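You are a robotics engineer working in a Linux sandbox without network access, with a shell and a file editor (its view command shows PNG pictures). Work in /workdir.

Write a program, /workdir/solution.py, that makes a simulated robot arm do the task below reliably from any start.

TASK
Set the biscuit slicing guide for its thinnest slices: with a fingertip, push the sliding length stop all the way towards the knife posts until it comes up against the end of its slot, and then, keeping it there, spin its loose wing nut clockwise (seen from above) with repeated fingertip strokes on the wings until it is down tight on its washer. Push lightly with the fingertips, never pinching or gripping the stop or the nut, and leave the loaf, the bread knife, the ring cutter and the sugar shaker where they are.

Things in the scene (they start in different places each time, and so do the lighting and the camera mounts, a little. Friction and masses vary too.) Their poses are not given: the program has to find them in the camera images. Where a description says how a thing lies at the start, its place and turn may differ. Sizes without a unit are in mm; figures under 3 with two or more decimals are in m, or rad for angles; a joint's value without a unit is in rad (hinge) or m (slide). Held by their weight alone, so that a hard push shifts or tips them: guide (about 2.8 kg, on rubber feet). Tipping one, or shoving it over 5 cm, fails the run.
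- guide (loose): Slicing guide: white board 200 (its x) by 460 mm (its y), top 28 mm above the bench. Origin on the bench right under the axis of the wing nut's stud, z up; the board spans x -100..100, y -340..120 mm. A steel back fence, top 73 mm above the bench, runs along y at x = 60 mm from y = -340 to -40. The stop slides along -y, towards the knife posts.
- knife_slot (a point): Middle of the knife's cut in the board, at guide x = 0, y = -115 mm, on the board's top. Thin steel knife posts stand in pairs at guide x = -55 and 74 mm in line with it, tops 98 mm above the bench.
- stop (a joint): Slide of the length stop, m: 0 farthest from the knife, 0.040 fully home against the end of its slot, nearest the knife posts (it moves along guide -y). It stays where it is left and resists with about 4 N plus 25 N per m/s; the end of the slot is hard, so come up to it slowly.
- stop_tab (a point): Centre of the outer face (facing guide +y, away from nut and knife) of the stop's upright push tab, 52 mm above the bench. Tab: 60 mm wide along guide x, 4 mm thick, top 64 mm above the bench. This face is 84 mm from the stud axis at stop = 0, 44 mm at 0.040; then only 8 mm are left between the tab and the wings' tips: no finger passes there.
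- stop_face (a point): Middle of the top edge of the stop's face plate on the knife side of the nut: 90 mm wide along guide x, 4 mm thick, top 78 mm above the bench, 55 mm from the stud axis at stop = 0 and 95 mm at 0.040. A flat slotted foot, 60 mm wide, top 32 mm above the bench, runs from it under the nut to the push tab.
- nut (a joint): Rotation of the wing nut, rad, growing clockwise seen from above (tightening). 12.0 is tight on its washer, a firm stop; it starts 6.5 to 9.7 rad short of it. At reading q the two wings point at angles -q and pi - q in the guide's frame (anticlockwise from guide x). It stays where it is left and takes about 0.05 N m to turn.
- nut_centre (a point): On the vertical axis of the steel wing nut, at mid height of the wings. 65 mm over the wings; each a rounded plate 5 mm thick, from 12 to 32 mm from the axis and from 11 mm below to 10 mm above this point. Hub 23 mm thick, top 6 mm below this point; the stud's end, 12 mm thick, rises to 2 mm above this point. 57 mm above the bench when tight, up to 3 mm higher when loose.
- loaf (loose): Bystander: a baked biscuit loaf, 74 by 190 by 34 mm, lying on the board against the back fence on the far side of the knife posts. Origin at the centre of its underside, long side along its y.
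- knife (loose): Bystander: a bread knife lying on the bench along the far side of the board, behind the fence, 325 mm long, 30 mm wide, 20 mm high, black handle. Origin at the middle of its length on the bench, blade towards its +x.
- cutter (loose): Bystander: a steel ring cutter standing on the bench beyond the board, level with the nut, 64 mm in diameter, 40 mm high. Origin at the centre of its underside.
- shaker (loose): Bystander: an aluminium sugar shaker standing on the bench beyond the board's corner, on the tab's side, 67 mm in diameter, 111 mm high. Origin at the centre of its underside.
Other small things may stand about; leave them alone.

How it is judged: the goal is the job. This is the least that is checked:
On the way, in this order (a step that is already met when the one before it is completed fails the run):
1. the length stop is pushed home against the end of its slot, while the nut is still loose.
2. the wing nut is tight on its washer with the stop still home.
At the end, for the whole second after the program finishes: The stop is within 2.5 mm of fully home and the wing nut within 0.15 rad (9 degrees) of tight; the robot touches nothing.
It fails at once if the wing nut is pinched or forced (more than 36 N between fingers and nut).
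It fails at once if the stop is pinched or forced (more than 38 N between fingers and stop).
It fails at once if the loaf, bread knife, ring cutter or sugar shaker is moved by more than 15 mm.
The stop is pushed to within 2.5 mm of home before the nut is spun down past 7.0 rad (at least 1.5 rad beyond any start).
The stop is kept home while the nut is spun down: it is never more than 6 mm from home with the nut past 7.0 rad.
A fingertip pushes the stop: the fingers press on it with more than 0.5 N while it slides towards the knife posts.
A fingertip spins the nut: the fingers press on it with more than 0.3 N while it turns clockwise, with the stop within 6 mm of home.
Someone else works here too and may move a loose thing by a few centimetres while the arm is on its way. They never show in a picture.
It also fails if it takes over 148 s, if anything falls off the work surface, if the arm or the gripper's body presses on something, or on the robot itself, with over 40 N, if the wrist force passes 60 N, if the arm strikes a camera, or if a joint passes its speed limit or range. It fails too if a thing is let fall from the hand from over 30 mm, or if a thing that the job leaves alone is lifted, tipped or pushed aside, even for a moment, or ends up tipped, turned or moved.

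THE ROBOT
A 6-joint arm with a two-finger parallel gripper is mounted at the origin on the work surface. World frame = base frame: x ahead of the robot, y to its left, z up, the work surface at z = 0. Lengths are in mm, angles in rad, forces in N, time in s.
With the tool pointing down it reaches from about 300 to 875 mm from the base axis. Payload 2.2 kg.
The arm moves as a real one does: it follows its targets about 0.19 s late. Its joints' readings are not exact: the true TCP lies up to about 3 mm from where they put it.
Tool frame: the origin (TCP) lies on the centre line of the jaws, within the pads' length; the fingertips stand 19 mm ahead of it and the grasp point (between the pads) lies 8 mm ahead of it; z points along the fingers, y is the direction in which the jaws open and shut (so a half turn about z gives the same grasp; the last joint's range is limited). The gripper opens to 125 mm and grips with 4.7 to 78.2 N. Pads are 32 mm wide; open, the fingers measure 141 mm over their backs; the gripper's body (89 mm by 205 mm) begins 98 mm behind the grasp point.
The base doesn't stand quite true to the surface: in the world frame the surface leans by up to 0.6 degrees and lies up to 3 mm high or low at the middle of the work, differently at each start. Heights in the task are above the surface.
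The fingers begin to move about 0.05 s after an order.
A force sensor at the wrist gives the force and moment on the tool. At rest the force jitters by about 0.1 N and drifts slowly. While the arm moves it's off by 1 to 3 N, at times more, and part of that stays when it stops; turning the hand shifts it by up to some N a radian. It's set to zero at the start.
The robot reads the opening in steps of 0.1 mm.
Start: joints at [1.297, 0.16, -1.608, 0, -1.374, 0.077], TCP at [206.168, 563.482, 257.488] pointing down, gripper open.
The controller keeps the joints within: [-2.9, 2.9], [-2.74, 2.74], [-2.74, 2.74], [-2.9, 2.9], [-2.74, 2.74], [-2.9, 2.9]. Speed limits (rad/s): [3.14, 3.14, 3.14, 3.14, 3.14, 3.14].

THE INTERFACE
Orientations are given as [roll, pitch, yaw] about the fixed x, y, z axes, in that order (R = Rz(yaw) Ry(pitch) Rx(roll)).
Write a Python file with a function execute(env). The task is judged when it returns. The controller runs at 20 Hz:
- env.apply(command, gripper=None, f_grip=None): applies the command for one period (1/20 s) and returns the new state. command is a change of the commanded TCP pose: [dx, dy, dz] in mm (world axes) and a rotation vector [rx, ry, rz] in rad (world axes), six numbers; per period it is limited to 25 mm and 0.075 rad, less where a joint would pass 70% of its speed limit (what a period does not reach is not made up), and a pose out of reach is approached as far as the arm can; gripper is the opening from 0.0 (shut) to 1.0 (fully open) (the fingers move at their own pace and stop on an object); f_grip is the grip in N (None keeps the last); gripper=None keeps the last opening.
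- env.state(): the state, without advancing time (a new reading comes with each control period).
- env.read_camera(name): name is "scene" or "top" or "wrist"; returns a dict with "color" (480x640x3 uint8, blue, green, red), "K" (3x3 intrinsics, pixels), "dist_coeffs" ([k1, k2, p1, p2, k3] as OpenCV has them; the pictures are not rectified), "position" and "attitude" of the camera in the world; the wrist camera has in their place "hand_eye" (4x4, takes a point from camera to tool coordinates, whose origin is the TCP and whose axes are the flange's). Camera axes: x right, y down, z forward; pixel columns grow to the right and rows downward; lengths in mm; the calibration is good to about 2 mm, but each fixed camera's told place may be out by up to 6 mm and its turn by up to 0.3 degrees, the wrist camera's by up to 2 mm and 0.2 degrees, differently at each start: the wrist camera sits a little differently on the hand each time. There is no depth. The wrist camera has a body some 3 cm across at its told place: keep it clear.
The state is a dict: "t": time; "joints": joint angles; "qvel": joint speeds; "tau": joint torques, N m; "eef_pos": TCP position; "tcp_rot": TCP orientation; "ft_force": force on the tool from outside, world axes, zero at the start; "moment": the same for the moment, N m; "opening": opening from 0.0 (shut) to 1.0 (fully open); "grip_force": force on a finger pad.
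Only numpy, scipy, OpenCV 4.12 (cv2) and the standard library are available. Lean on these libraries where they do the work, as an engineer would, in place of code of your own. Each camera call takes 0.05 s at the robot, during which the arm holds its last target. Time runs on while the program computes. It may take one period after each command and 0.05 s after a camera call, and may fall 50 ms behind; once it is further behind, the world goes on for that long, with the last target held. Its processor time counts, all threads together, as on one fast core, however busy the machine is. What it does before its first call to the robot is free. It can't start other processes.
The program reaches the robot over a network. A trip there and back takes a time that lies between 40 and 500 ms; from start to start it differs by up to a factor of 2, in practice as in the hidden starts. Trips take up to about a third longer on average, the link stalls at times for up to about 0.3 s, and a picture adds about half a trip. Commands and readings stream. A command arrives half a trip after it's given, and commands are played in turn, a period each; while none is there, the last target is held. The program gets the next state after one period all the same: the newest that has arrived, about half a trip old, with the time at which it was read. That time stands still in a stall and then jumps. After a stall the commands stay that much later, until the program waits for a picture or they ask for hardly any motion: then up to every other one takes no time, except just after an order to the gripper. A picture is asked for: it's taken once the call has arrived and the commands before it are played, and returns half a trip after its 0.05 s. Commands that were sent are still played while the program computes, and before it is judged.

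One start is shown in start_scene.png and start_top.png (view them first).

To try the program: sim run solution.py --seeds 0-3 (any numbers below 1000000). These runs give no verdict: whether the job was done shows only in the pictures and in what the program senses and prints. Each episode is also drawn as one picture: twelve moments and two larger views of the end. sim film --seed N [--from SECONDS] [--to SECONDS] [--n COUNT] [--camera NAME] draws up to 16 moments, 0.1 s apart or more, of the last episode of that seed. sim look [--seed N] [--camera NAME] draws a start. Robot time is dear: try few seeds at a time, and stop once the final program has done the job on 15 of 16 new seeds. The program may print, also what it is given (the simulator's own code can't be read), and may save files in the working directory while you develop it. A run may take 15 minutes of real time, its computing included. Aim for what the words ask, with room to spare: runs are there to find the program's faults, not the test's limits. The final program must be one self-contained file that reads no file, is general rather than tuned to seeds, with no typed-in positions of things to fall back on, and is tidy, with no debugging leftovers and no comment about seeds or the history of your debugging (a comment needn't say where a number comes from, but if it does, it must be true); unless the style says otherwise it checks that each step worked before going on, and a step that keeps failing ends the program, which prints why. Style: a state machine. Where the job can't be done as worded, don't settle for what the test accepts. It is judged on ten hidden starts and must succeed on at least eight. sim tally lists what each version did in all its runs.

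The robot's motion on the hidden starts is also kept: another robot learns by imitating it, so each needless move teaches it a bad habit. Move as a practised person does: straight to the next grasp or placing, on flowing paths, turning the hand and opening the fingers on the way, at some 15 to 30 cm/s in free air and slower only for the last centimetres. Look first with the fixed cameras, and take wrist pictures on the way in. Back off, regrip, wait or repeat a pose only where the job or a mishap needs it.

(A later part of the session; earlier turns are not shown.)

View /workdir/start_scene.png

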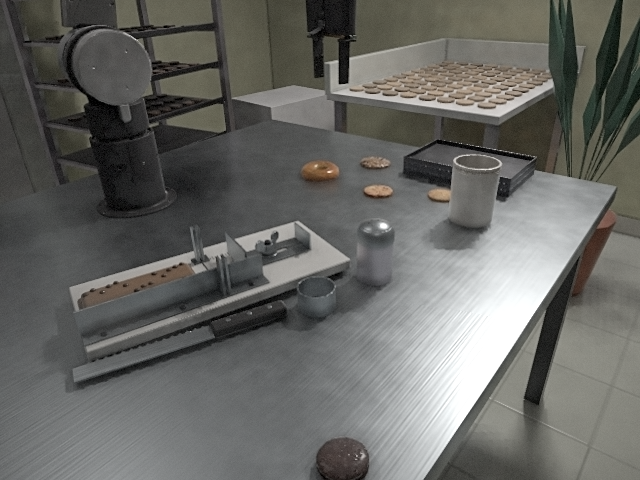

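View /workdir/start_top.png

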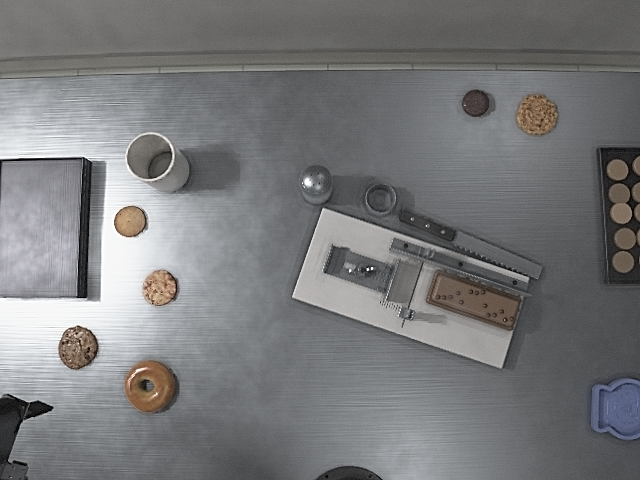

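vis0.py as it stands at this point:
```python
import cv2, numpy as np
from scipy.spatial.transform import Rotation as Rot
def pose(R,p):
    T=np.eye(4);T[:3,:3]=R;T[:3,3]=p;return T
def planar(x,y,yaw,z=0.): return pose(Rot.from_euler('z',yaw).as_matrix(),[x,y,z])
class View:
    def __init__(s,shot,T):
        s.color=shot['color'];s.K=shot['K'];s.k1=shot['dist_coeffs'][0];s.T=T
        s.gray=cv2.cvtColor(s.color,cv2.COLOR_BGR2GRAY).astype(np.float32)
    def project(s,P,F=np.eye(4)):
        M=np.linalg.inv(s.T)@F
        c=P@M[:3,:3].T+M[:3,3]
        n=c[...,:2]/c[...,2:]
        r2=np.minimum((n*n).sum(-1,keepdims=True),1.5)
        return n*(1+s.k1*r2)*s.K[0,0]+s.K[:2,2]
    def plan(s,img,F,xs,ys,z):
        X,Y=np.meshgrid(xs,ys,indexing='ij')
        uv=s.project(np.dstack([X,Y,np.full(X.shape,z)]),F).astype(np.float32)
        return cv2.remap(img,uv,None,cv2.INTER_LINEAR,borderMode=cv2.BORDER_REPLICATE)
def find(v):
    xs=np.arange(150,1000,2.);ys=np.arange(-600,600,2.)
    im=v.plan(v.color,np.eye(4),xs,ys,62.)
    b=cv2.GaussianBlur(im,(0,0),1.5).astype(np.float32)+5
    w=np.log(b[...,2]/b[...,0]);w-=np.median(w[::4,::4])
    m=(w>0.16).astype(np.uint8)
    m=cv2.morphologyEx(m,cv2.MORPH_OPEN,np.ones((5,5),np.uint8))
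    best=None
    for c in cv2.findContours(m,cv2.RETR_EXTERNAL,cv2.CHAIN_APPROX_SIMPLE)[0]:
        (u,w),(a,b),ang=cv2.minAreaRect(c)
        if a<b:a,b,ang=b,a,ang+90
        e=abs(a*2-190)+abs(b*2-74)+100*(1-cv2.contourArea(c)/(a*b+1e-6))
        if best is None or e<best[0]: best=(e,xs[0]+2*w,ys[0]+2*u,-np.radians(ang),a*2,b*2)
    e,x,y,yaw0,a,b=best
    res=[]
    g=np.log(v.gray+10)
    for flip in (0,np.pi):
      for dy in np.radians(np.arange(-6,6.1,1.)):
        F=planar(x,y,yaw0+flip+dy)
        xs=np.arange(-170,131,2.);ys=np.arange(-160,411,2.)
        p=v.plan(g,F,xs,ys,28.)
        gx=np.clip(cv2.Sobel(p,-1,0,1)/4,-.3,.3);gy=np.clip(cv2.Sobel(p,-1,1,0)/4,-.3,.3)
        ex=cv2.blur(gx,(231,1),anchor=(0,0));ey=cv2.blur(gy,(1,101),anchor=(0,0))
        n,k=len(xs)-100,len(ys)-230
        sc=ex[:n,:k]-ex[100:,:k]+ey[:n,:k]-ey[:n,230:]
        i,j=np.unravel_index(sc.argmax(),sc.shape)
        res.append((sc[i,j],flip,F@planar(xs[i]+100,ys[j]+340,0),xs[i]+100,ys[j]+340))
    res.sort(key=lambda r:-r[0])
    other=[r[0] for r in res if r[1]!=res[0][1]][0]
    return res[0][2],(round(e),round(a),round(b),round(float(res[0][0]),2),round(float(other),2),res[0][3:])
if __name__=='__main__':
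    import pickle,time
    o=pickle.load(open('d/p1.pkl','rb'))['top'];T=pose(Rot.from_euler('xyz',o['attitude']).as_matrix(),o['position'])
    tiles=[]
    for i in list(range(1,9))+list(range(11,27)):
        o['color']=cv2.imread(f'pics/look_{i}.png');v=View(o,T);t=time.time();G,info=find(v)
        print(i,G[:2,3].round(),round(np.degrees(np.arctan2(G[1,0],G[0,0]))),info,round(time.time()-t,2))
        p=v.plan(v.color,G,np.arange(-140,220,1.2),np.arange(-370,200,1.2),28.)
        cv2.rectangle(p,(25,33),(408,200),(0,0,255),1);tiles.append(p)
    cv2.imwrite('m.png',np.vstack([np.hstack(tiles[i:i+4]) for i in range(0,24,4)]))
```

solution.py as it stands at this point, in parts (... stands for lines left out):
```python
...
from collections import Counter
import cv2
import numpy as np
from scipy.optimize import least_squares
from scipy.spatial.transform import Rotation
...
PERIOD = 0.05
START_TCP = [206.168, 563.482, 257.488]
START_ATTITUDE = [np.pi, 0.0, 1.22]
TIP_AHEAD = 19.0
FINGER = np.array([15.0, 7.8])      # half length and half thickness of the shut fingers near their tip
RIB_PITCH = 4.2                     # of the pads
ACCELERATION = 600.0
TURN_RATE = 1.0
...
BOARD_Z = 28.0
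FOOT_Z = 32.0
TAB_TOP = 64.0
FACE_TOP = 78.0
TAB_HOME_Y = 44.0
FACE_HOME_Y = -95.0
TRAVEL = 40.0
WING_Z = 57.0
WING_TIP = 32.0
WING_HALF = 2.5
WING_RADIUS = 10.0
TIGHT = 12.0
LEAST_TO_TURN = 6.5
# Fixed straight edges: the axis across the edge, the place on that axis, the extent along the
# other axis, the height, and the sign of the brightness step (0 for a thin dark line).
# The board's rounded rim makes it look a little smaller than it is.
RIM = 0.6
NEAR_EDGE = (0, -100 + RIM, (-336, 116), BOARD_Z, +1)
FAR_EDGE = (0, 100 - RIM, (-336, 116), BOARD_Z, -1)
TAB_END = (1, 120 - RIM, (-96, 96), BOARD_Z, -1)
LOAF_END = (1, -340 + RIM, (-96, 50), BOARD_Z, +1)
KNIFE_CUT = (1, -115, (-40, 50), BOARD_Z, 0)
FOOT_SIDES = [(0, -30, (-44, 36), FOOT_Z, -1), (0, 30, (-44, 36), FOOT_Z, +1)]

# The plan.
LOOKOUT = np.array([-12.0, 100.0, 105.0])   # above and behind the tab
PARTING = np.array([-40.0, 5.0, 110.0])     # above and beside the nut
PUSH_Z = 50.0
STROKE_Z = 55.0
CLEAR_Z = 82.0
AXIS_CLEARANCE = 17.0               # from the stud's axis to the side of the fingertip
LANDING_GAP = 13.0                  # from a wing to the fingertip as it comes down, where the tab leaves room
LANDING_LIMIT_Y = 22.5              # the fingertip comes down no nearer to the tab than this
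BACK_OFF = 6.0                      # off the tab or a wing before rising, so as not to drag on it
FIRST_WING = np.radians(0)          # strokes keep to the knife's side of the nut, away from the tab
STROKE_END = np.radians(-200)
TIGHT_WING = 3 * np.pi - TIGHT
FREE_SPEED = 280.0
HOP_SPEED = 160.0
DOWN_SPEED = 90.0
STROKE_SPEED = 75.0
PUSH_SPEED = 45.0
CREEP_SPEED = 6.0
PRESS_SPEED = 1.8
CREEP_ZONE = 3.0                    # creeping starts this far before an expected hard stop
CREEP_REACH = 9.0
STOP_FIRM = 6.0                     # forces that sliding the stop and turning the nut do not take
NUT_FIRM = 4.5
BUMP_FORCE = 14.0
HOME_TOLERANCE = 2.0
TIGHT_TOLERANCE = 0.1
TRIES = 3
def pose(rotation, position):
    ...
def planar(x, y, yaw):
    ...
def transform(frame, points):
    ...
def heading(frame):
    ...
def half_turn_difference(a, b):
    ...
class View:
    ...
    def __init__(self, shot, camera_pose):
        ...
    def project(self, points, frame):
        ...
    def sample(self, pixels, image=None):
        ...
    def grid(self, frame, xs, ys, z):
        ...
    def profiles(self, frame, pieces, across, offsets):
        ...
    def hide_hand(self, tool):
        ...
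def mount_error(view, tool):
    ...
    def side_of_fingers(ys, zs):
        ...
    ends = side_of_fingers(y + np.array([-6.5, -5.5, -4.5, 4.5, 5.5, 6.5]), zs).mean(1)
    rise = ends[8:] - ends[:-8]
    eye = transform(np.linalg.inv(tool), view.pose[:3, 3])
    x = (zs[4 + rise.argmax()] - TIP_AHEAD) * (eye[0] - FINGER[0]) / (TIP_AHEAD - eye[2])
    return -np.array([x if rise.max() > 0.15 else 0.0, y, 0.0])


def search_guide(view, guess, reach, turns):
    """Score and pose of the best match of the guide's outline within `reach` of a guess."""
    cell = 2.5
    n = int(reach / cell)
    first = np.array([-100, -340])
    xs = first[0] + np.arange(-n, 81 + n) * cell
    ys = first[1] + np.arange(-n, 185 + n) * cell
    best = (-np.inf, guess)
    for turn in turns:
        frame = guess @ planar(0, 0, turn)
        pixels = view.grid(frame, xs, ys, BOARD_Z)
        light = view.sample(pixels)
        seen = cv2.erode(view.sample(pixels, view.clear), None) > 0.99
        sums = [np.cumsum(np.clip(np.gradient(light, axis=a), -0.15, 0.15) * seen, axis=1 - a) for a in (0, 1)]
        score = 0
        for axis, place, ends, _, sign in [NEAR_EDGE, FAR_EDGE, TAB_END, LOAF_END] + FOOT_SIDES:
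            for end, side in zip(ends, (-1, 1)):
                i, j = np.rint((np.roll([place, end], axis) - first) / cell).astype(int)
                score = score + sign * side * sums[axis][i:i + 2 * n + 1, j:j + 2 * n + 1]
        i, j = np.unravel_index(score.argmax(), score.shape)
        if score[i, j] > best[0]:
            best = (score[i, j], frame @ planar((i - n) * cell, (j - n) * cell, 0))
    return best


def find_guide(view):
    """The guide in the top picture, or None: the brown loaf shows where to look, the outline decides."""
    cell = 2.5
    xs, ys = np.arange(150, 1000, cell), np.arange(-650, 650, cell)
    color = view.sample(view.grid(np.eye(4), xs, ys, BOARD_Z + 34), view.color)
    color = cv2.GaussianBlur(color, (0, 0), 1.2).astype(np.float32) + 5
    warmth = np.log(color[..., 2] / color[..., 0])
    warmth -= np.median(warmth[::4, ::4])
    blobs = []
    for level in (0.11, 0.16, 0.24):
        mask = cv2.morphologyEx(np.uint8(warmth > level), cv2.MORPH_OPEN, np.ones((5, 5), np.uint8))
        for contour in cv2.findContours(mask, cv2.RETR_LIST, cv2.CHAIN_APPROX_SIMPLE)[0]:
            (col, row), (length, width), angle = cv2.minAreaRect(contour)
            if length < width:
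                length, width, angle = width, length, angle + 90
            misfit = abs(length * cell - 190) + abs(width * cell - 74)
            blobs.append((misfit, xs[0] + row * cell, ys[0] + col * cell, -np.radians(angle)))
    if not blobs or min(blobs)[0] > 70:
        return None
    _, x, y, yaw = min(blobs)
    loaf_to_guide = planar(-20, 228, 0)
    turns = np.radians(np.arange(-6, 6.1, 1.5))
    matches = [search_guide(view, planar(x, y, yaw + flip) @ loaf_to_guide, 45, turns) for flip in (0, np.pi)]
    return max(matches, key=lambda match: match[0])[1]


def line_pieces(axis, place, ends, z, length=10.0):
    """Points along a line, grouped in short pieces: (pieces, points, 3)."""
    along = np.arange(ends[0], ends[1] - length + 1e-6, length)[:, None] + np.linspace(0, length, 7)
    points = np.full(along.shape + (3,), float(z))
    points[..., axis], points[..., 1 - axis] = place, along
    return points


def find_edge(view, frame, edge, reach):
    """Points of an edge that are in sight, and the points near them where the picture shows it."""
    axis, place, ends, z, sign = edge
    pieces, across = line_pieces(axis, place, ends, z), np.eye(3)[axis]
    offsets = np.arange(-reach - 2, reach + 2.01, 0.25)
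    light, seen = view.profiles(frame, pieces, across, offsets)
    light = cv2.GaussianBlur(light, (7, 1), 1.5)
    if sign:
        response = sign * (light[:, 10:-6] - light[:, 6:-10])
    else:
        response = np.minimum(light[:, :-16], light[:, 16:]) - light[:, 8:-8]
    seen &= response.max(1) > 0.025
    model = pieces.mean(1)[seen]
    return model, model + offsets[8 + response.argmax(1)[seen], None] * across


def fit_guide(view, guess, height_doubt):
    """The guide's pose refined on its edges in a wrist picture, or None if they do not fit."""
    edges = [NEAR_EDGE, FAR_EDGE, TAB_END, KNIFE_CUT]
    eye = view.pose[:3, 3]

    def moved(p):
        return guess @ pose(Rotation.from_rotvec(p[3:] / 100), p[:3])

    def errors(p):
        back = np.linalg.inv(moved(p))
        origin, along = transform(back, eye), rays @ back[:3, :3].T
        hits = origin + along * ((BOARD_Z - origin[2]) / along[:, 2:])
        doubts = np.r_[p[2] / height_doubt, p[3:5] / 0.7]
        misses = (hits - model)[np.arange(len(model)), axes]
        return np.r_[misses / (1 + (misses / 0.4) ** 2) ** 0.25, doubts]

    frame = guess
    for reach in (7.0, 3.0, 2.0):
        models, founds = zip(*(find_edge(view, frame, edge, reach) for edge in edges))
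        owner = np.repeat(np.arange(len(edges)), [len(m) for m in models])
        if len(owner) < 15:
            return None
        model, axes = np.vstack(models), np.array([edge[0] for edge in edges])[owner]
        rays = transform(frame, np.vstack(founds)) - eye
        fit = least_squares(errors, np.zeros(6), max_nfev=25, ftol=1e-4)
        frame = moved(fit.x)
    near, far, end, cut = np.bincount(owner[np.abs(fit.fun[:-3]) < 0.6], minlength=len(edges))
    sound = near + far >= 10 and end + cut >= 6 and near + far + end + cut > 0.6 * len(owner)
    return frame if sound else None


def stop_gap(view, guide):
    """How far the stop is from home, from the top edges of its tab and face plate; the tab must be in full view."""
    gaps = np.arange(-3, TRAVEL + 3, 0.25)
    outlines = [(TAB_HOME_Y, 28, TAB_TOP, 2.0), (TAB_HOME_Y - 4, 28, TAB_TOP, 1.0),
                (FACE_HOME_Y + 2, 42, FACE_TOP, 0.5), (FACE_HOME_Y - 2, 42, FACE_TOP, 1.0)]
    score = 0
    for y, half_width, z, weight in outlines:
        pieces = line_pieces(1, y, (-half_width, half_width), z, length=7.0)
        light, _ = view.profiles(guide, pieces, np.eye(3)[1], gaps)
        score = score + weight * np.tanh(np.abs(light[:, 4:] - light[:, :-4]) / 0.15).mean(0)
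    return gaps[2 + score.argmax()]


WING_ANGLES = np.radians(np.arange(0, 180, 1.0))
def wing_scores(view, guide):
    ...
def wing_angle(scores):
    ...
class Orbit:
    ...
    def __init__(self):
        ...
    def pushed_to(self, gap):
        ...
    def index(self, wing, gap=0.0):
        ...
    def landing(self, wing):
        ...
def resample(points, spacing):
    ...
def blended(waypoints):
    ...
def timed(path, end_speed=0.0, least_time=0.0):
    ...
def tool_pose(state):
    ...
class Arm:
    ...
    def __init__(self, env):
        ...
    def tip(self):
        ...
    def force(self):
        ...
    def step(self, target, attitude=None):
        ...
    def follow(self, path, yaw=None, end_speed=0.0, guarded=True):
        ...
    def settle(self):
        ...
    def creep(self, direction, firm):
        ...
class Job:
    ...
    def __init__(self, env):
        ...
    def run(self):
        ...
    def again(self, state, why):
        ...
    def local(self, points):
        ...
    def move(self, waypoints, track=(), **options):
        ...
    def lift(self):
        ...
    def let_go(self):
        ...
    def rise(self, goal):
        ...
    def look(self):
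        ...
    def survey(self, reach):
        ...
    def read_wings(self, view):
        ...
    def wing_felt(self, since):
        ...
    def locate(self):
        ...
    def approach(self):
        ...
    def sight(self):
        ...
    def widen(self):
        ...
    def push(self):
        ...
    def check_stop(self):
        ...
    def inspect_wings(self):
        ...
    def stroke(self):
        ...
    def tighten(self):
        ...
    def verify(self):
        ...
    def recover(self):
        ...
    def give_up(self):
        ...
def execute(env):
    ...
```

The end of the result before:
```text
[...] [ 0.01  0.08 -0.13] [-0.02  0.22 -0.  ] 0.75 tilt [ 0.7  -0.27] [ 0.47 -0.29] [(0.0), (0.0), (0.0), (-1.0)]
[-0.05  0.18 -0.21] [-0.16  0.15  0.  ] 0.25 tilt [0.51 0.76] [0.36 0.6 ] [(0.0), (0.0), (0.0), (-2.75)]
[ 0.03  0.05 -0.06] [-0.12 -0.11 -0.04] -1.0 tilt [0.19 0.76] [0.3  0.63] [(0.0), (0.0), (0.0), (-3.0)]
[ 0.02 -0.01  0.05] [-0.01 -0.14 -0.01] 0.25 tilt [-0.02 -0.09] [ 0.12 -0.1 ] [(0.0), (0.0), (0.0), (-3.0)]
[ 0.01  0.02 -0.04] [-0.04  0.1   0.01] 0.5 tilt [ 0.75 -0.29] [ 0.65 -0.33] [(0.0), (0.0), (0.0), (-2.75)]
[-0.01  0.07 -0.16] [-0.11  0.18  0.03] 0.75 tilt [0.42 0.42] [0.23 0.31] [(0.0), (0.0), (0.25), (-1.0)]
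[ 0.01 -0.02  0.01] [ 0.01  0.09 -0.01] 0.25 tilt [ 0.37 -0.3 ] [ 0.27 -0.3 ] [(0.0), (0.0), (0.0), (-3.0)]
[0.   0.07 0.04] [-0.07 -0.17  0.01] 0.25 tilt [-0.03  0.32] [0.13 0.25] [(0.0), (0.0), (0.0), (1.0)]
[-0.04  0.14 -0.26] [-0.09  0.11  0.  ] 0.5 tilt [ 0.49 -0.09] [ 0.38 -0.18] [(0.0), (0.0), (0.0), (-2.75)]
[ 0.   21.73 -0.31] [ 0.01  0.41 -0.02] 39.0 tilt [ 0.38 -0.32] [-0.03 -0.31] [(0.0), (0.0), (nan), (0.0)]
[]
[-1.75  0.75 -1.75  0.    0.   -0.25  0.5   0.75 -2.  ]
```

```bash
cd /workdir; cat > mk.py <<'E'
from solution import *
import pickle,glob,os
V=[]
for f in sorted(glob.glob('d/r_*'),key=os.path.getmtime):
    G,m,sh,log=pickle.load(open(f,'rb'));row=[]
    if len(sh)!=4: continue
    if '44896' in f: G=G@planar(0,-21.7,0)
    for i,c in enumerate(sh[1:]):
        t=tool_pose(c['state']);v=View(c,t@c['hand_eye']);v.pose[:3,3]+=t[:3,:3]@mount_error(v,t);v.hide_hand(t)
        g=fit_guide(v,G,4) if i!=1 else fit_guide(v,g,.1)
        row.append((v,g))
    V.append(row)
pickle.dump(V,open('d/V.pkl','wb'))
T=[]
for row in V[-8:]:
    r=[]
    for v,g in row:
        a=v.sample(v.grid(g,np.arange(105,50,-.25),np.arange(-20,-80,-.25),31),v.color);a[::4,80]=(0,0,255);a[[60,160],::4]=(0,0,255)
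        b=v.sample(v.grid(g,np.arange(110,-110,-1.),np.arange(135,105,-.25),28),v.color);b[::12,60]=(0,0,255)
        c=v.sample(v.grid(g,np.arange(22,-22,-.2),np.arange(22,-22,-.2),60),v.color);cv2.circle(c,(110,110),30,(0,0,255),1)
        r+=[a,b,c]
    T.append(np.hstack(r))
cv2.imwrite('m.png',np.vstack(T))
E
python3 mk.py
```

View /workdir/m.png

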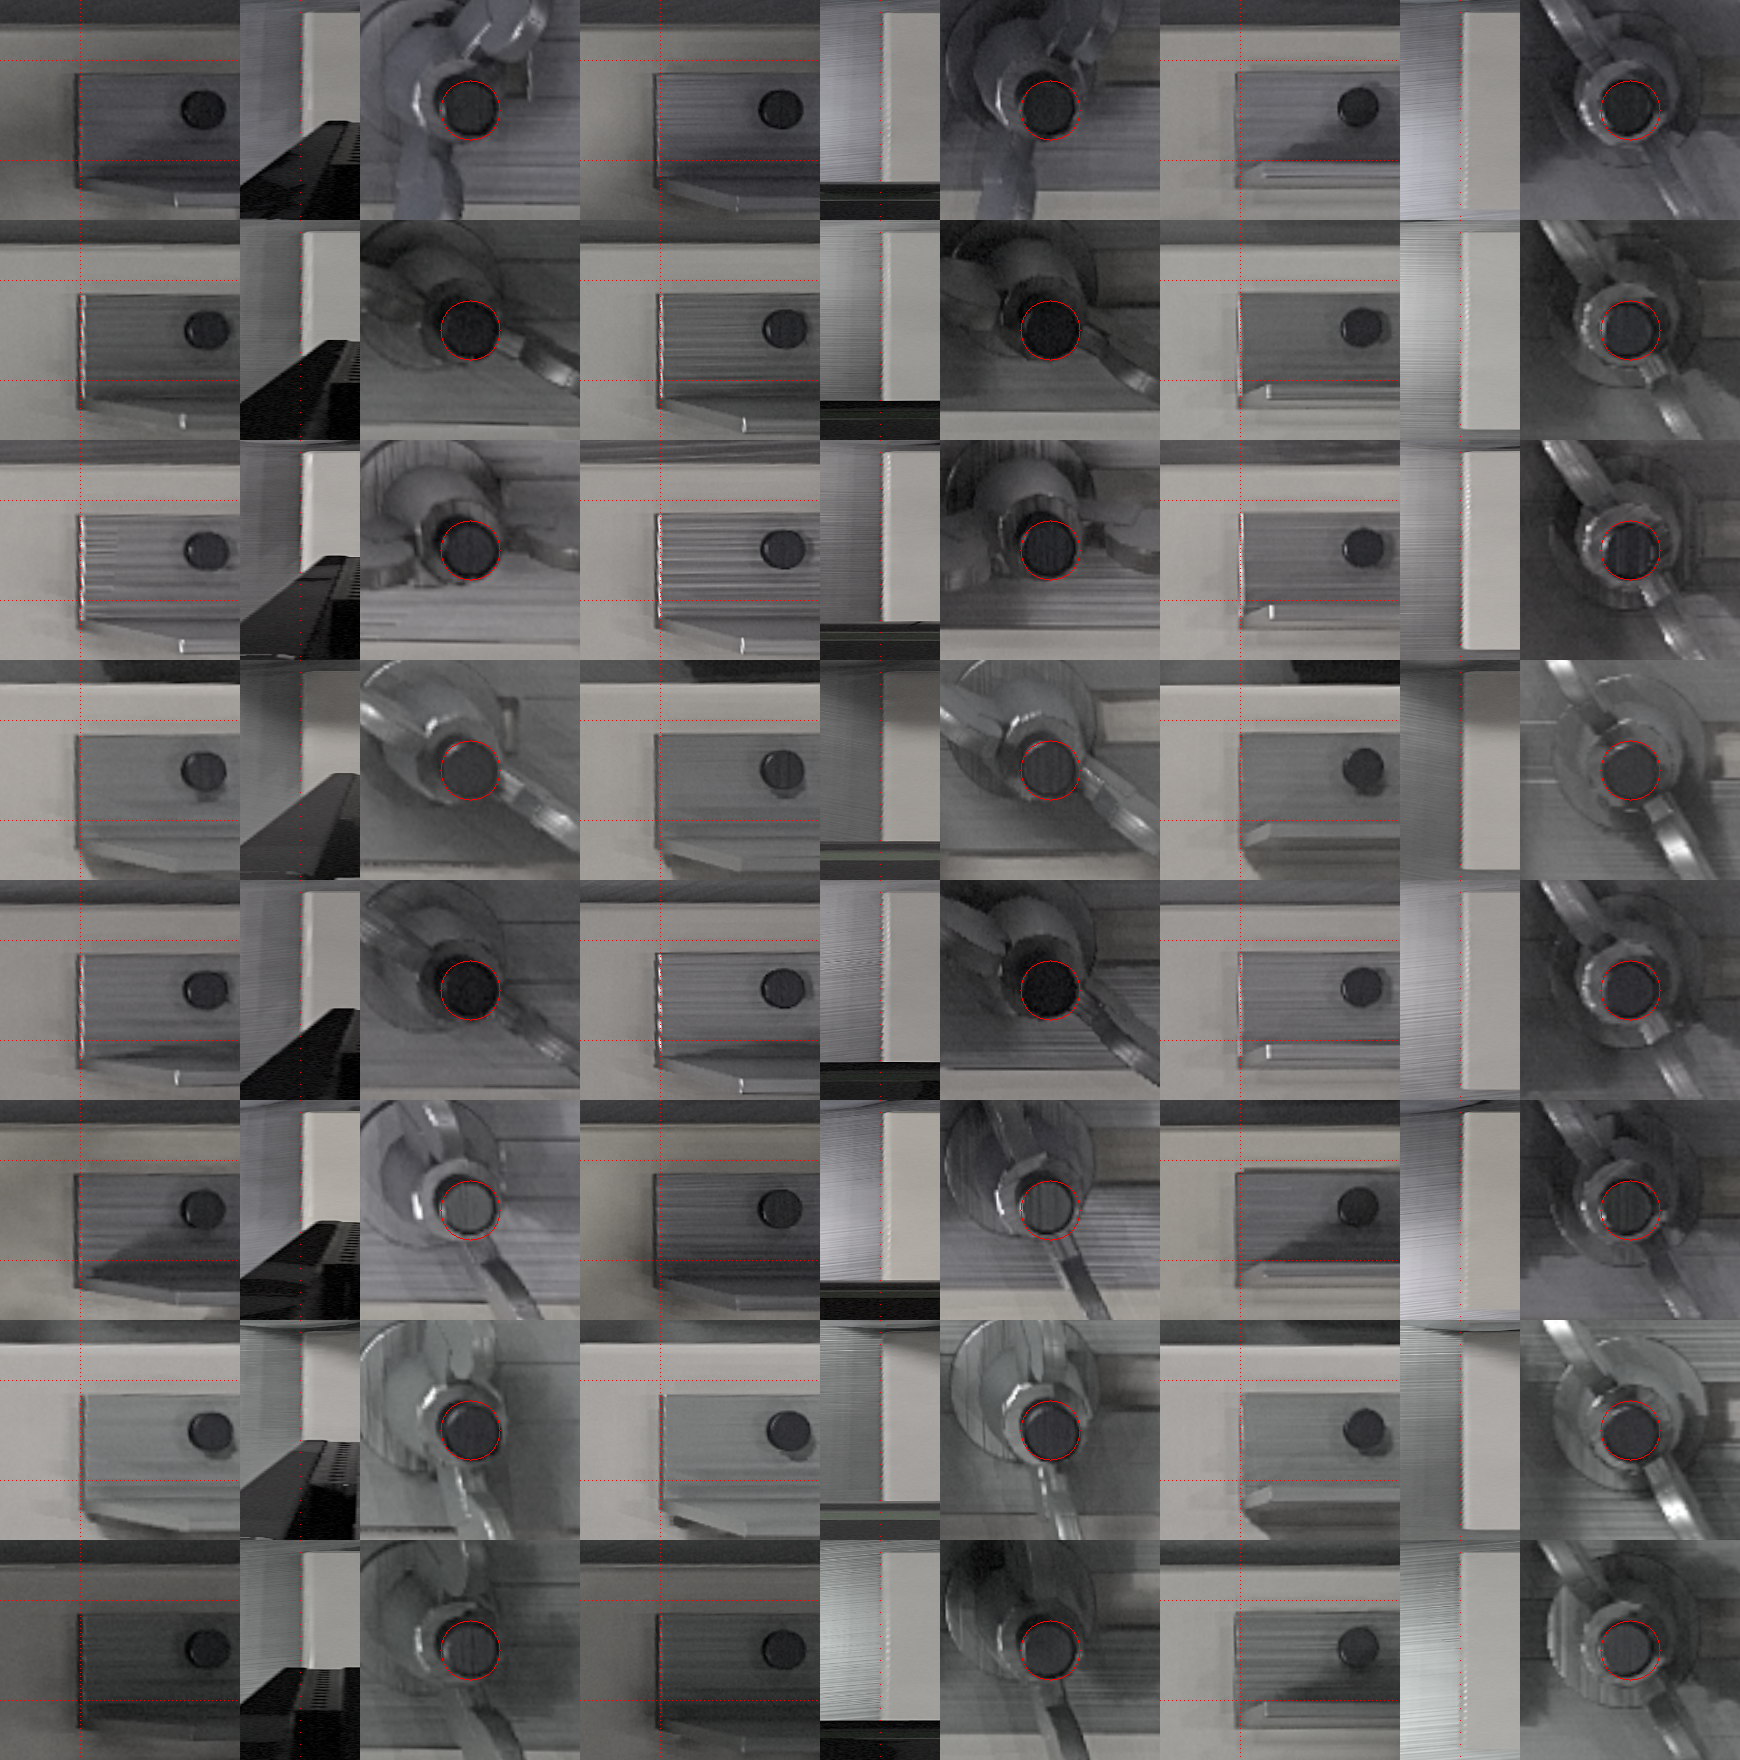

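```bash
cd /workdir; cp solution.py v1.py; python3 - <<'E'
s=open('solution.py').read()
def rep(a,b):
    global s
    assert s.count(a)==1,a
    s=s.replace(a,b)
def cut(a,b,new):
    global s
    i=s.index(a);j=s.index(b,i);s=s[:i]+new+s[j:]
cut("# Fixed straight edges","FOOT_SIDES =",'''# Fixed straight edges: the axis across the edge, the place on that axis, the extent along the
# other axis, the height, and the usual sign of the brightness step across it.
# The board's rounded rim makes it look a little smaller than it is.
RIM = 0.6
NEAR_EDGE = (0, -100 + RIM, (-336, 116), BOARD_Z, +1)
FAR_EDGE = (0, 100 - RIM, (-336, 116), BOARD_Z, -1)
TAB_END = (1, 120 - RIM, (-96, 96), BOARD_Z, -1)
LOAF_END = (1, -340 + RIM, (-96, 50), BOARD_Z, +1)
BOARD_EDGES = [NEAR_EDGE, FAR_EDGE, TAB_END, LOAF_END]
FENCE_END = (1, -40, (62, 86), BOARD_Z, +1)
''')
rep("\n# The plan.","""# Dark round spots: the stud's end and the first screw of the fence.
STUD = (0.0, 0.0, 60.0)
SCREW = (77.5, -70.5, 32.0)
GLARE = 0.6                         # worth of a board edge seen reversed, as where the bench glares

# The plan.""")
cut("def search_guide","def find_guide",'''def spot_darkness(view, frame, spot, n, cell=2.5):
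    """How much darker than its ring a spot is, at each shift of up to n cells; 0 where it is out of sight."""
    shifts = np.arange(-n - 4, n + 5) * cell
    pixels = view.grid(frame, spot[0] + shifts, spot[1] + shifts, spot[2])
    radius = np.hypot(*np.mgrid[-4:5, -4:5]) * cell
    disc, ring = radius < 5.1, (radius > 7.4) & (radius < 10.1)
    darkness = cv2.filter2D(view.sample(pixels), -1, ring / ring.sum() - disc / disc.sum())
    seen = cv2.erode(view.sample(pixels, view.clear), np.ones((9, 9), np.uint8)) > 0.99
    return (darkness * seen)[4:-4, 4:-4]


def search_guide(view, guess, reach, turns):
    """Score and pose of the best match of the guide's edges and spots within `reach` of a guess."""
    cell = 2.5
    n = int(reach / cell)
    first = np.array([-100, -340])
    xs = first[0] + np.arange(-n, 81 + n) * cell
    ys = first[1] + np.arange(-n, 185 + n) * cell
    weights = [(edge, 1.0) for edge in BOARD_EDGES + FOOT_SIDES] + [(FENCE_END, 3.0)]
    best = (-np.inf, guess)
    for turn in turns:
        frame = guess @ planar(0, 0, turn)
        pixels = view.grid(frame, xs, ys, BOARD_Z)
        light = view.sample(pixels)
        seen = cv2.erode(view.sample(pixels, view.clear), None) > 0.99
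        sums = [np.cumsum(np.clip(np.gradient(light, axis=a), -0.15, 0.15) * seen, axis=1 - a) for a in (0, 1)]
        score = sum(10 * np.clip(spot_darkness(view, frame, spot, n, cell), 0, 0.4) for spot in (STUD, SCREW))
        for edge, weight in weights:
            axis, place, ends, _, sign = edge
            cells = [np.rint((np.roll([place, end], axis) - first) / cell).astype(int) for end in ends]
            low, high = (sums[axis][i:i + 2 * n + 1, j:j + 2 * n + 1] for i, j in cells)
            step = sign * (high - low)
            score = score + weight * np.maximum(step, -GLARE * step * (edge in BOARD_EDGES))
        i, j = np.unravel_index(score.argmax(), score.shape)
        if score[i, j] > best[0]:
            best = (score[i, j], frame @ planar((i - n) * cell, (j - n) * cell, 0))
    return best


''')
rep("def line_pieces(axis, place, ends, z, length=10.0):","def line_pieces(axis, place, ends, z, length=8.0):")
rep("(-half_width, half_width), z, length=7.0)","(-half_width, half_width), z)")
cut("def find_edge","def stop_gap",'''def find_edge(view, frame, edge, reach):
    """Points of an edge that are in sight, the points near them where the picture shows it, and how clearly."""
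    axis, place, ends, z, sign = edge
    pieces, across = line_pieces(axis, place, ends, z), np.eye(3)[axis]
    offsets = np.arange(-reach - 0.5, reach + 0.51, 0.25)
    light, seen = view.profiles(frame, pieces, across, offsets)
    light = cv2.GaussianBlur(light, (7, 1), 1.5)
    step = sign * (light[:, 4:] - light[:, :-4])
    step = np.maximum(step, -GLARE * step * (edge in BOARD_EDGES))
    seen &= step.max(1) > 0.03
    model, step = pieces.mean(1)[seen], step[seen]
    return model, model + offsets[2 + step.argmax(1), None] * across, np.minimum(step.max(1) / 0.15, 1)


def fit_guide(view, guess, height_doubt):
    """The guide's pose refined on its edges in a wrist picture, or None if it is not borne out."""
    edges = [NEAR_EDGE, FAR_EDGE, TAB_END, FENCE_END]
    eye = view.pose[:3, 3]

    def moved(p):
        return guess @ pose(Rotation.from_rotvec(p[3:] / 100), p[:3])

    def misses(p):
        back = np.linalg.inv(moved(p))
        origin, along = transform(back, eye), rays @ back[:3, :3].T
        hits = origin + along * ((BOARD_Z - origin[2]) / along[:, 2:])
        return (hits - model)[np.arange(len(model)), axes]

    def errors(p):
        miss = misses(p)
        return np.r_[clarity * miss / (1 + (miss / 0.4) ** 2) ** 0.25, p[2] / height_doubt, p[3:5] / 0.7]

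    frame = guess
    for reach in (6.0, 3.0, 2.0):
        models, founds, clarities = zip(*(find_edge(view, frame, edge, reach) for edge in edges))
        owner = np.repeat(np.arange(len(edges)), [len(m) for m in models])
        if len(owner) < 15:
            return None
        model, clarity = np.vstack(models), np.concatenate(clarities)
        axes = np.array([edge[0] for edge in edges])[owner]
        rays = transform(frame, np.vstack(founds)) - eye
        fit = least_squares(errors, np.zeros(6), max_nfev=25, ftol=1e-4)
        frame = moved(fit.x)
    on_edge = np.abs(misses(fit.x)) < 1.0
    near, far, end, fence = np.bincount(owner[on_edge], minlength=len(edges))
    darkness = sum(spot_darkness(view, frame, spot, 0).item() for spot in (STUD, SCREW))
    sound = near + far >= 10 and (end >= 6 or fence >= 2) and on_edge.mean() > 0.6 and darkness > 0.25
    return frame if sound else None


''')
open('solution.py','w').write(s)
E
cat > st.py <<'E'
from solution import *
import pickle,copy,time
np.set_printoptions(precision=2,suppress=True,linewidth=250)
V=pickle.load(open('d/V.pkl','rb'));rng=np.random.default_rng(0)
def glare(v,g,gain,sides):
    w=copy.deepcopy(v)
    def poly(P):
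        P=resample(np.array(P+P[:1],float),4);m=np.zeros(v.light.shape,np.uint8)
        cv2.fillPoly(m,[np.int32(v.project(np.c_[P,P[:,0]*0+28],g)*16)],255,cv2.LINE_AA,4);return m/255.
    m=poly([(-130,119.5),(130,119.5),(130,230),(-130,230)])
    if sides: m=np.maximum(m,poly([(-99.5,130),(-150,130),(-150,-150),(-99.5,-150)]))
    m=m*v.clear
    board=np.median(v.sample(v.grid(g,np.arange(10,80.),np.arange(105,115.),28)))
    tex=v.light-cv2.GaussianBlur(v.light,(0,0),1.5)
    w.light=(v.light*(1-m)+m*(board+gain+np.clip(tex,-.05,.05)*.6)).astype(np.float32);return w
turns=np.radians(np.arange(-20,20.1,2.5))
for name,gain,sides in(('plain',None,0),('equal',0,0),('bright',.25,0),('equal2',0,1),('bright2',.25,1)):
    E=[];bad=0;t=time.time()
    for row in V:
        for i,(v,g) in enumerate(row):
            w=v if gain is None else glare(v,g,gain,sides)
            if i==1: r=fit_guide(w,g@planar(*rng.uniform(-1.5,1.5,2),0),.1)
            else:
                a=50 if i==0 else 10;g0=g@planar(*rng.uniform(-a,a,2),rng.uniform(-.25,.25));g0=planar(*g0[:2,3],heading(g0))
                r=fit_guide(w,search_guide(w,g0,70 if i==0 else 20,turns)[1],4)
            if r is None: bad+=1;continue
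            E.append(transform(np.linalg.inv(g)@r,[0,0,57])-[0,0,57])
    E=np.array(E);print(name,'none',bad,'of',3*len(V),'mean',E.mean(0),'max',np.abs(E).max(0),round((time.time()-t)/3/len(V),3))
print('darkness',np.array([[[spot_darkness(v,g,s,0).item() for s in(STUD,SCREW)] for v,g in row] for row in V]).reshape(-1,2).T.round(2))
print('wrong pose accepted',sum((r:=fit_guide(v,g@planar(dx,dy,0),4)) is not None and np.linalg.norm((r-g)[:2,3])>3 for row in V for v,g in row for dx,dy in((0,12),(0,22),(0,-15),(12,0),(0,35))))
print('gap',[float(stop_gap(row[2][0],fit_guide(*row[2],4))) for row in V])
o=pickle.load(open('d/p1.pkl','rb'))['top'];T=pose(Rotation.from_euler('xyz',o['attitude']),o['position'])
import v1
d=[]
for i in list(range(1,9))+list(range(11,27)):
    o['color']=cv2.imread(f'pics/look_{i}.png');a=find_guide(View(o,T));b=v1.find_guide(View(o,T));d.append(np.linalg.norm((a-b)[:2,3]))
print('top change',np.array(d))
E
python3 st.py
```

```text
plain none 0 of 42 mean [ 0.12  0.2  -0.27] max [0.47 0.98 1.23] 0.051
equal none 0 of 42 mean [ 0.12 -0.16 -0.31] max [0.45 1.47 1.18] 0.048
bright none 2 of 42 mean [ 0.14 -0.45 -0.38] max [0.5  2.09 1.48] 0.052
equal2 none 0 of 42 mean [ 0.14 -0.09 -0.45] max [0.46 1.4  1.88] 0.049
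bright2 none 1 of 42 mean [ 0.16 -0.47 -0.67] max [0.49 2.14 1.79] 0.051
darkness [[0.45 0.43 0.35 0.3  0.35 0.33 0.21 0.19 0.11 0.42 0.27 0.32 0.33 0.38 0.4  0.25 0.36 0.21 0.47 0.53 0.5  0.51 0.62 0.43 0.52 0.4  0.37 0.29 0.24 0.26 0.62 0.64 0.39 0.19 0.19 0.24 0.44 0.48 0.43 0.15 0.29 0.27]
 [0.68 0.61 0.61 0.63 0.62 0.53 0.37 0.36 0.35 0.59 0.71 0.64 0.62 0.64 0.68 0.46 0.44 0.44 0.61 0.53 0.63 0.63 0.65 0.55 0.61 0.5  0.61 0.57 0.52 0.63 0.67 0.66 0.6  0.56 0.52 0.51 0.62 0.59 0.68 0.44 0.43 0.38]]
wrong pose accepted 2
gap [0.0, 0.5, 0.0, 0.5, -0.25, 0.25, 0.0, 0.25, -0.5, 0.25, 0.25, 0.5, 0.25, -0.25]
top change [ 0.    0.    3.54  2.5   3.54  2.5   0.    0.    2.5   0.    2.5   3.54  0.    0.    2.5  10.    2.5   0.    3.54  0.    0.    0.    0.    0.33]
```

```bash
cd /workdir; sed -i 's/darkness > 0.25/darkness > 0.35/' solution.py; mkdir -p t; cp v1.py st.py t/; sed 's/^    return frame if sound else None/    if not sound and len(guess) and height_doubt!=4.0001: print("  rej",near,far,end,fence,on_edge.mean().round(2),round(darkness,2),fit.x.round(1))\n&/' solution.py > t/solution.py; sed -i 's/planar(dx,dy,0),4)/planar(dx,dy,0),4.0001)/' t/st.py; python3 t/st.py | grep -v '^ \[\|^darkness'
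```

```text
plain none 0 of 42 mean [ 0.12  0.2  -0.27] max [0.47 0.98 1.23] 0.043
equal none 0 of 42 mean [ 0.12 -0.16 -0.31] max [0.45 1.47 1.18] 0.043
  rej 0 26 2 3 0.6 0.77 [ 1.2  0.  -0.  -0.1  0.1  0.2]
  rej 0 27 2 0 0.56 1.03 [-1.4 -1.6 -0.  -0.1  0.1  0.1]
bright none 2 of 42 mean [ 0.14 -0.45 -0.38] max [0.5  2.09 1.48] 0.044
equal2 none 0 of 42 mean [ 0.14 -0.09 -0.45] max [0.46 1.4  1.88] 0.047
  rej 0 26 2 3 0.6 0.77 [ 0.6 -0.4 -0.  -0.1  0.1  0.2]
bright2 none 1 of 42 mean [ 0.16 -0.47 -0.67] max [0.49 2.14 1.79] 0.053
wrong pose accepted 2
gap [0.0, 0.5, 0.0, 0.5, -0.25, 0.25, 0.0, 0.25, -0.5, 0.25, 0.25, 0.5, 0.25, -0.25]
top change [ 0.    0.    3.54  2.5   3.54  2.5   0.    0.    2.5   0.    2.5   3.54  0.    0.    2.5  10.    2.5   0.    3.54  0.    0.    0.    0.    0.33]
```

```bash
cd /workdir; sed -i 's/on_edge.mean() > 0.6/on_edge.mean() > 0.5/' solution.py; python3 - <<'E'
from solution import *
import pickle
V=pickle.load(open('d/V.pkl','rb'))
for row in V:
  for i,(v,g) in enumerate(row):
    for d in((0,12),(0,22),(0,-15),(12,0),(0,35),(0,7),(0,-7)):
        r=fit_guide(v,g@planar(*d,0),4)
        if r is not None and np.linalg.norm((r-g)[:2,3])>3: print(i,d,(np.linalg.inv(g)@r)[:3,3].round(1))
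E
sim run solution.py --seeds 105,200-207 | grep -v "printed\|drawn"
```

```text
1 (0, 12) [-0.   4.1  0.1]
1 (0, 12) [0.  3.7 0.1]
seed 105: ran (23.41 s, 0.14 s of it while the program computed)
  peaks (forces smoothed over 0.04 s; joint_speed as a share of its limit): {'wrist_N': 8.75, 'joint_speed': 0.16}
    Done: the stop is home and the nut is tight.
seed 200: ran (22.18 s, 0.15 s of it while the program computed)
  peaks (forces smoothed over 0.04 s; joint_speed as a share of its limit): {'wrist_N': 8.52, 'joint_speed': 0.15}
    Done: the stop is home and the nut is tight.
seed 201: ran (22.25 s, 0.16 s of it while the program computed)
  peaks (forces smoothed over 0.04 s; joint_speed as a share of its limit): {'wrist_N': 10.12, 'joint_speed': 0.17}
    Done: the stop is home and the nut is tight.
seed 202: ran (21.72 s, 0.15 s of it while the program computed)
  peaks (forces smoothed over 0.04 s; joint_speed as a share of its limit): {'wrist_N': 10.42, 'joint_speed': 0.18}
    Done: the stop is home and the nut is tight.
seed 203: ran (22.63 s, 0.17 s of it while the program computed)
  peaks (forces smoothed over 0.04 s; joint_speed as a share of its limit): {'wrist_N': 9.02, 'joint_speed': 0.17}
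    Done: the stop is home and the nut is tight.
seed 204: ran (24.0 s, 0.13 s of it while the program computed)
  peaks (forces smoothed over 0.04 s; joint_speed as a share of its limit): {'wrist_N': 10.44, 'joint_speed': 0.16}
    Done: the stop is home and the nut is tight.
seed 205: ran (26.33 s, 0.15 s of it while the program computed)
  peaks (forces smoothed over 0.04 s; joint_speed as a share of its limit): {'wrist_N': 13.68, 'joint_speed': 0.14}
    Done: the stop is home and the nut is tight.
seed 206: ran (26.07 s, 0.17 s of it while the program computed)
  peaks (forces smoothed over 0.04 s; joint_speed as a share of its limit): {'wrist_N': 10.95, 'joint_speed': 0.16}
    Done: the stop is home and the nut is tight.
seed 207: ran (23.16 s, 0.14 s of it while the program computed)
  peaks (forces smoothed over 0.04 s; joint_speed as a share of its limit): {'wrist_N': 9.93, 'joint_speed': 0.16}
    Done: the stop is home and the nut is tight.
9 run
```

```bash
cd /workdir; sim run solution.py --seeds 208-215 | grep -v "printed\|drawn"
python3 - <<'E'
import cv2,glob,numpy as np
T=[];D=[]
for s in range(200,216):
    im=cv2.imread(glob.glob(f'pics/film_*_{s}.png')[0]);w=im[675+30:675+330,100:560].copy();cv2.putText(w,str(s),(5,20),0,.7,(0,255,255),2);T.append(w)
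    a=im[60:210,30:260];b=im[510:660,930:1160];D.append(np.hstack([b,np.clip(cv2.absdiff(a,b)*3.,0,255).astype(np.uint8)]))
g=lambda T:np.vstack([np.hstack(T[i:i+4]) for i in range(0,16,4)])
cv2.imwrite('m.png',np.vstack([g(T),g(D)]))
E
```

View /workdir/m.png

```text
seed 208: ran (20.92 s, 0.15 s of it while the program computed)
  peaks (forces smoothed over 0.04 s; joint_speed as a share of its limit): {'wrist_N': 9.59, 'joint_speed': 0.15}
    Done: the stop is home and the nut is tight.
seed 209: ran (21.32 s, 0.17 s of it while the program computed)
  peaks (forces smoothed over 0.04 s; joint_speed as a share of its limit): {'wrist_N': 10.48, 'joint_speed': 0.16}
    Done: the stop is home and the nut is tight.
seed 210: ran (22.11 s, 0.18 s of it while the program computed)
  peaks (forces smoothed over 0.04 s; joint_speed as a share of its limit): {'wrist_N': 10.49, 'joint_speed': 0.17}
    Done: the stop is home and the nut is tight.
seed 211: ran (22.92 s, 0.18 s of it while the program computed)
  peaks (forces smoothed over 0.04 s; joint_speed as a share of its limit): {'wrist_N': 10.05, 'joint_speed': 0.16}
    Done: the stop is home and the nut is tight.
seed 212: ran (24.72 s, 0.15 s of it while the program computed)
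  peaks (forces smoothed over 0.04 s; joint_speed as a share of its limit): {'wrist_N': 9.67, 'joint_speed': 0.18}
    Done: the stop is home and the nut is tight.
seed 213: ran (21.33 s, 0.14 s of it while the program computed)
  peaks (forces smoothed over 0.04 s; joint_speed as a share of its limit): {'wrist_N': 7.87, 'joint_speed': 0.15}
    Done: the stop is home and the nut is tight.
seed 214: ran (21.88 s, 0.16 s of it while the program computed)
  peaks (forces smoothed over 0.04 s; joint_speed as a share of its limit): {'wrist_N': 10.02, 'joint_speed': 0.15}
    Done: the stop is home and the nut is tight.
seed 215: ran (23.95 s, 0.13 s of it while the program computed)
  peaks (forces smoothed over 0.04 s; joint_speed as a share of its limit): {'wrist_N': 9.99, 'joint_speed': 0.17}
    Done: the stop is home and the nut is tight.
8 run
```

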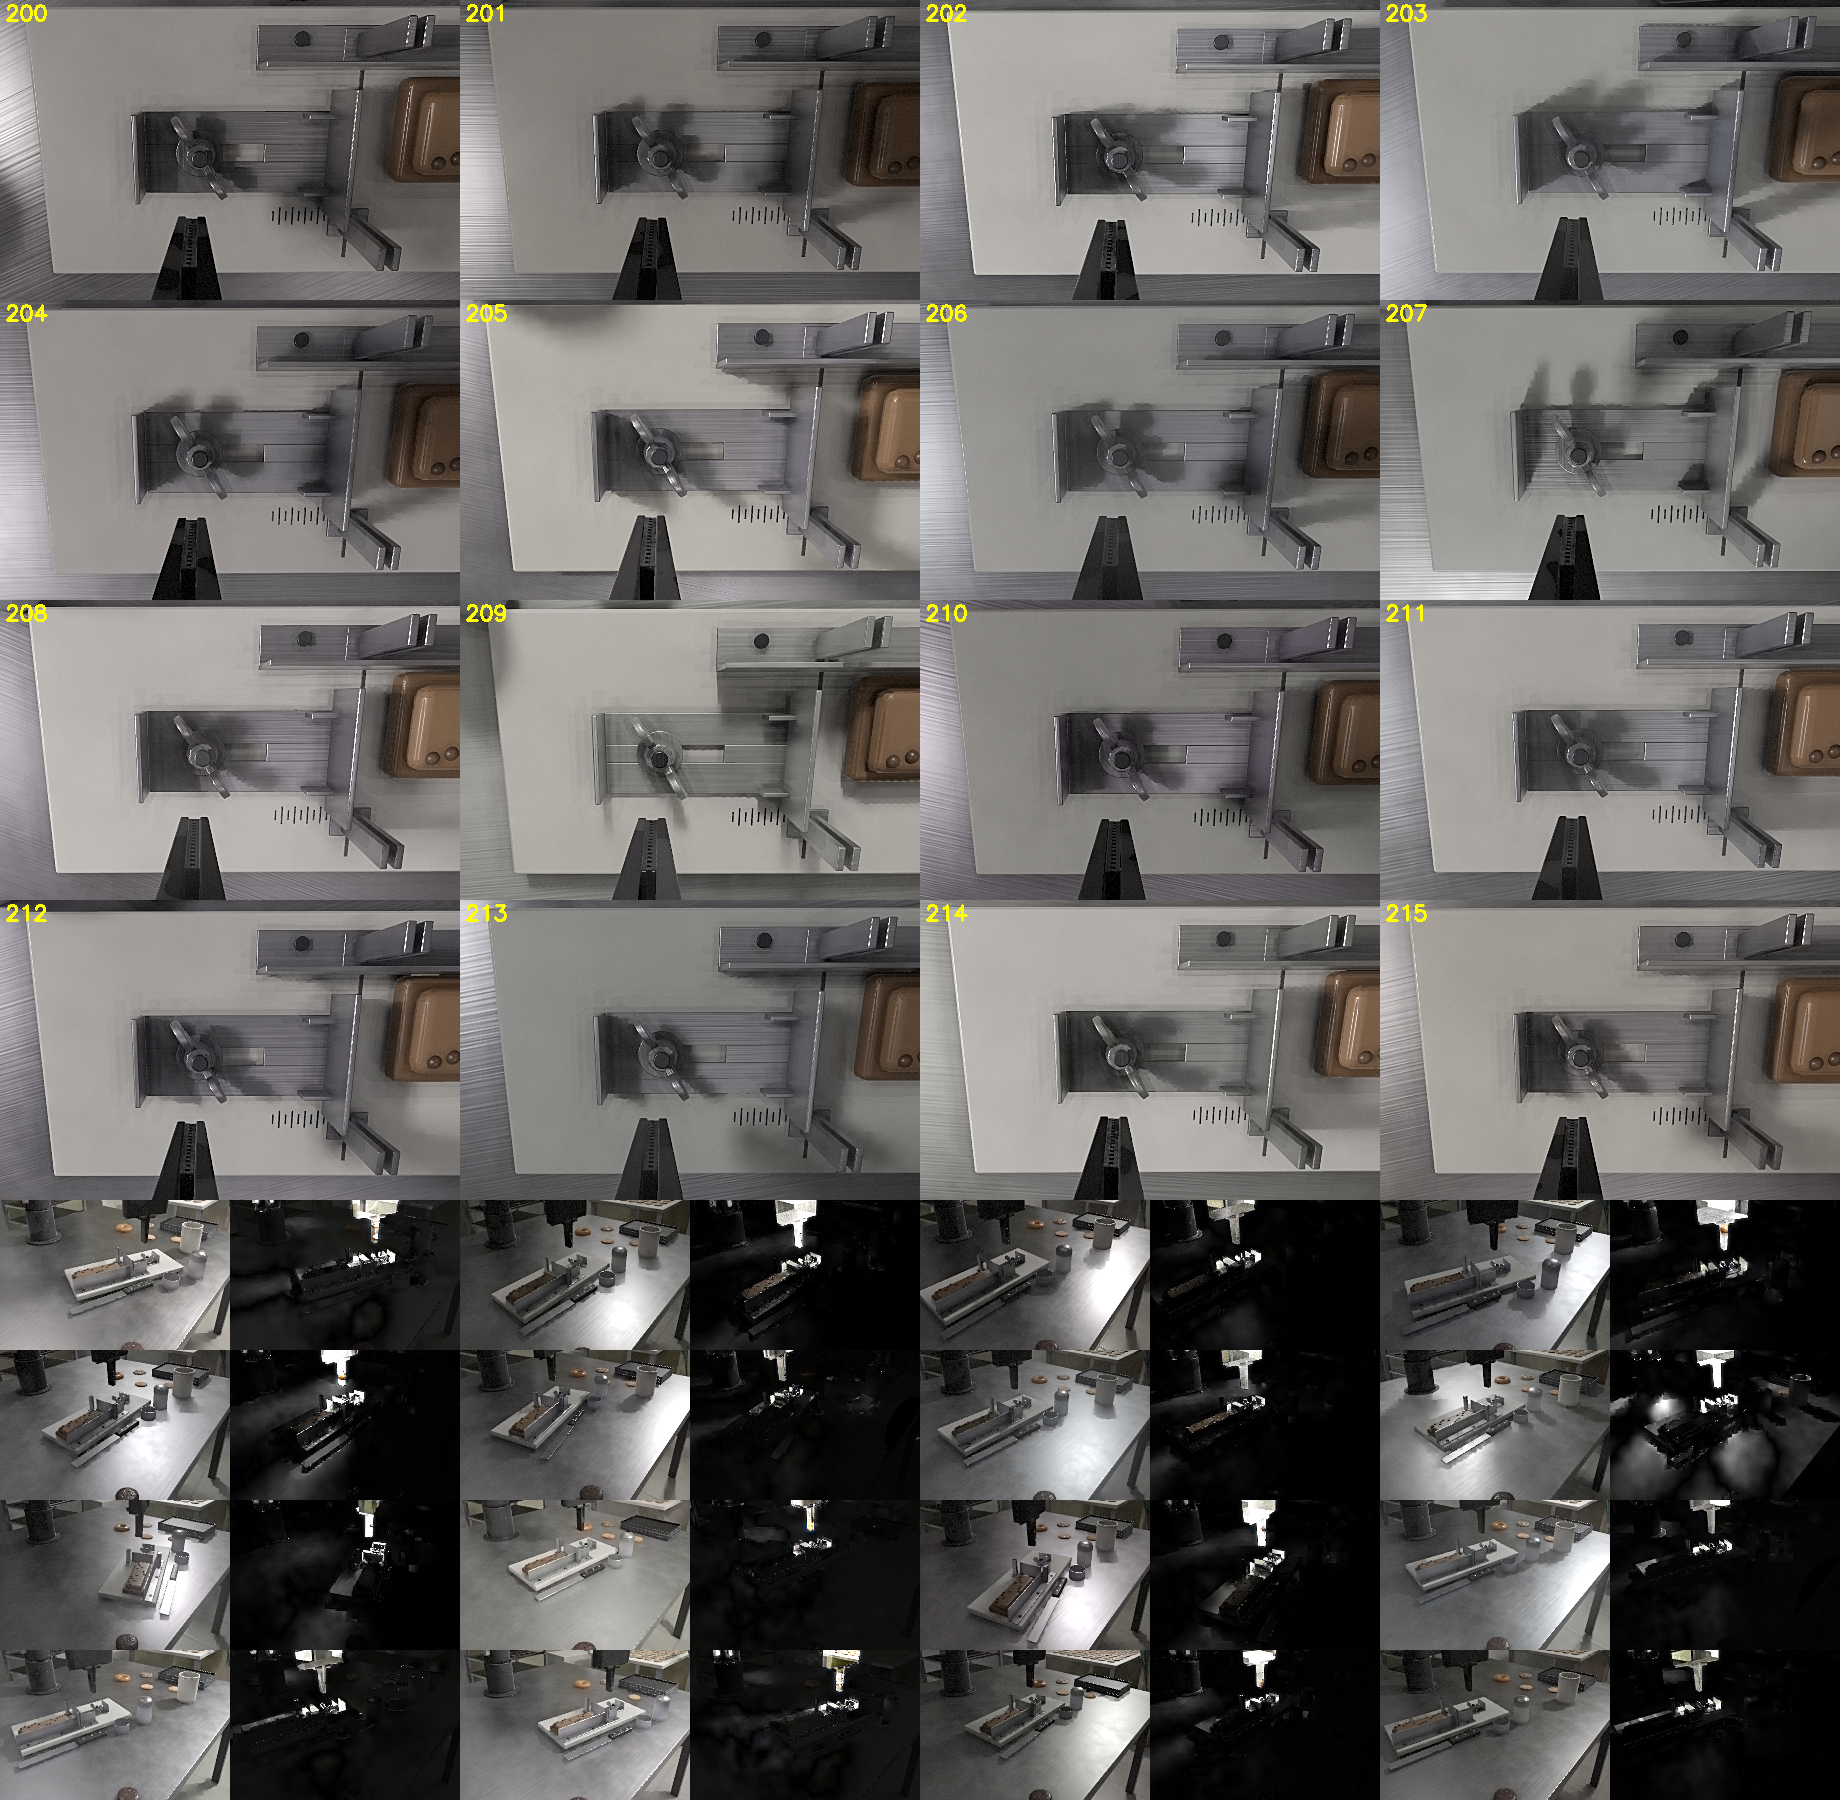

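```bash
cd /workdir; grep -n "print(\|open(\|seed\|pickle" solution.py; for n in $(grep -oE '^[A-Z_]+ =|def [a-z_]+' solution.py | sed 's/ =//;s/def //' | sort -u); do [ $(grep -cw $n solution.py) -lt 2 ] && echo once: $n; done; wc -l solution.py; sim tally solution.py; rm -rf t dev.py __pycache__
```

```text
521:            print(f"Giving up: {why}")
523:        print(f"Setback: {why}")
715:        print("Done: the stop is home and the nut is tight.")
once: execute
733 solution.py
version 1, probe1.py: 1 runs, on seeds 0; peak wrist force 0 N, highest fall 0 mm, largest shift of a thing to be left alone 0 mm
version 2, probe2.py: 3 runs, on seeds 0-2; peak wrist force 2 N, highest fall 0 mm, largest shift of a thing to be left alone 0 mm
version 3, dev.py: 1 runs, on seeds 0; peak wrist force 12 N, highest fall 0 mm, largest shift of a thing to be left alone 0 mm
version 4, dev.py: 6 runs, on seeds 1-6; peak wrist force 41 N, highest fall 0 mm, largest shift of a thing to be left alone 30 mm
version 5, dev.py: 8 runs, on seeds 2,4,7-12; peak wrist force 12 N, highest fall 0 mm, largest shift of a thing to be left alone 0 mm
version 6, dev.py: 1 runs, on seeds 13; peak wrist force 10 N, highest fall 0 mm, largest shift of a thing to be left alone 0 mm
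version 7, dev.py: 1 runs, on seeds 14; peak wrist force 12 N, highest fall 0 mm, largest shift of a thing to be left alone 0 mm
version 8, solution.py: 8 runs, on seeds 100-107; peak wrist force 12 N, highest fall 0 mm, largest shift of a thing to be left alone 0 mm
version 9, dev.py: 1 runs, on seeds 105; peak wrist force 9 N, highest fall 0 mm, largest shift of a thing to be left alone 0 mm
version 10, solution.py as it stands: 17 runs, on seeds 105,200-215; peak wrist force 14 N, highest fall 0 mm, largest shift of a thing to be left alone 0 mm
```

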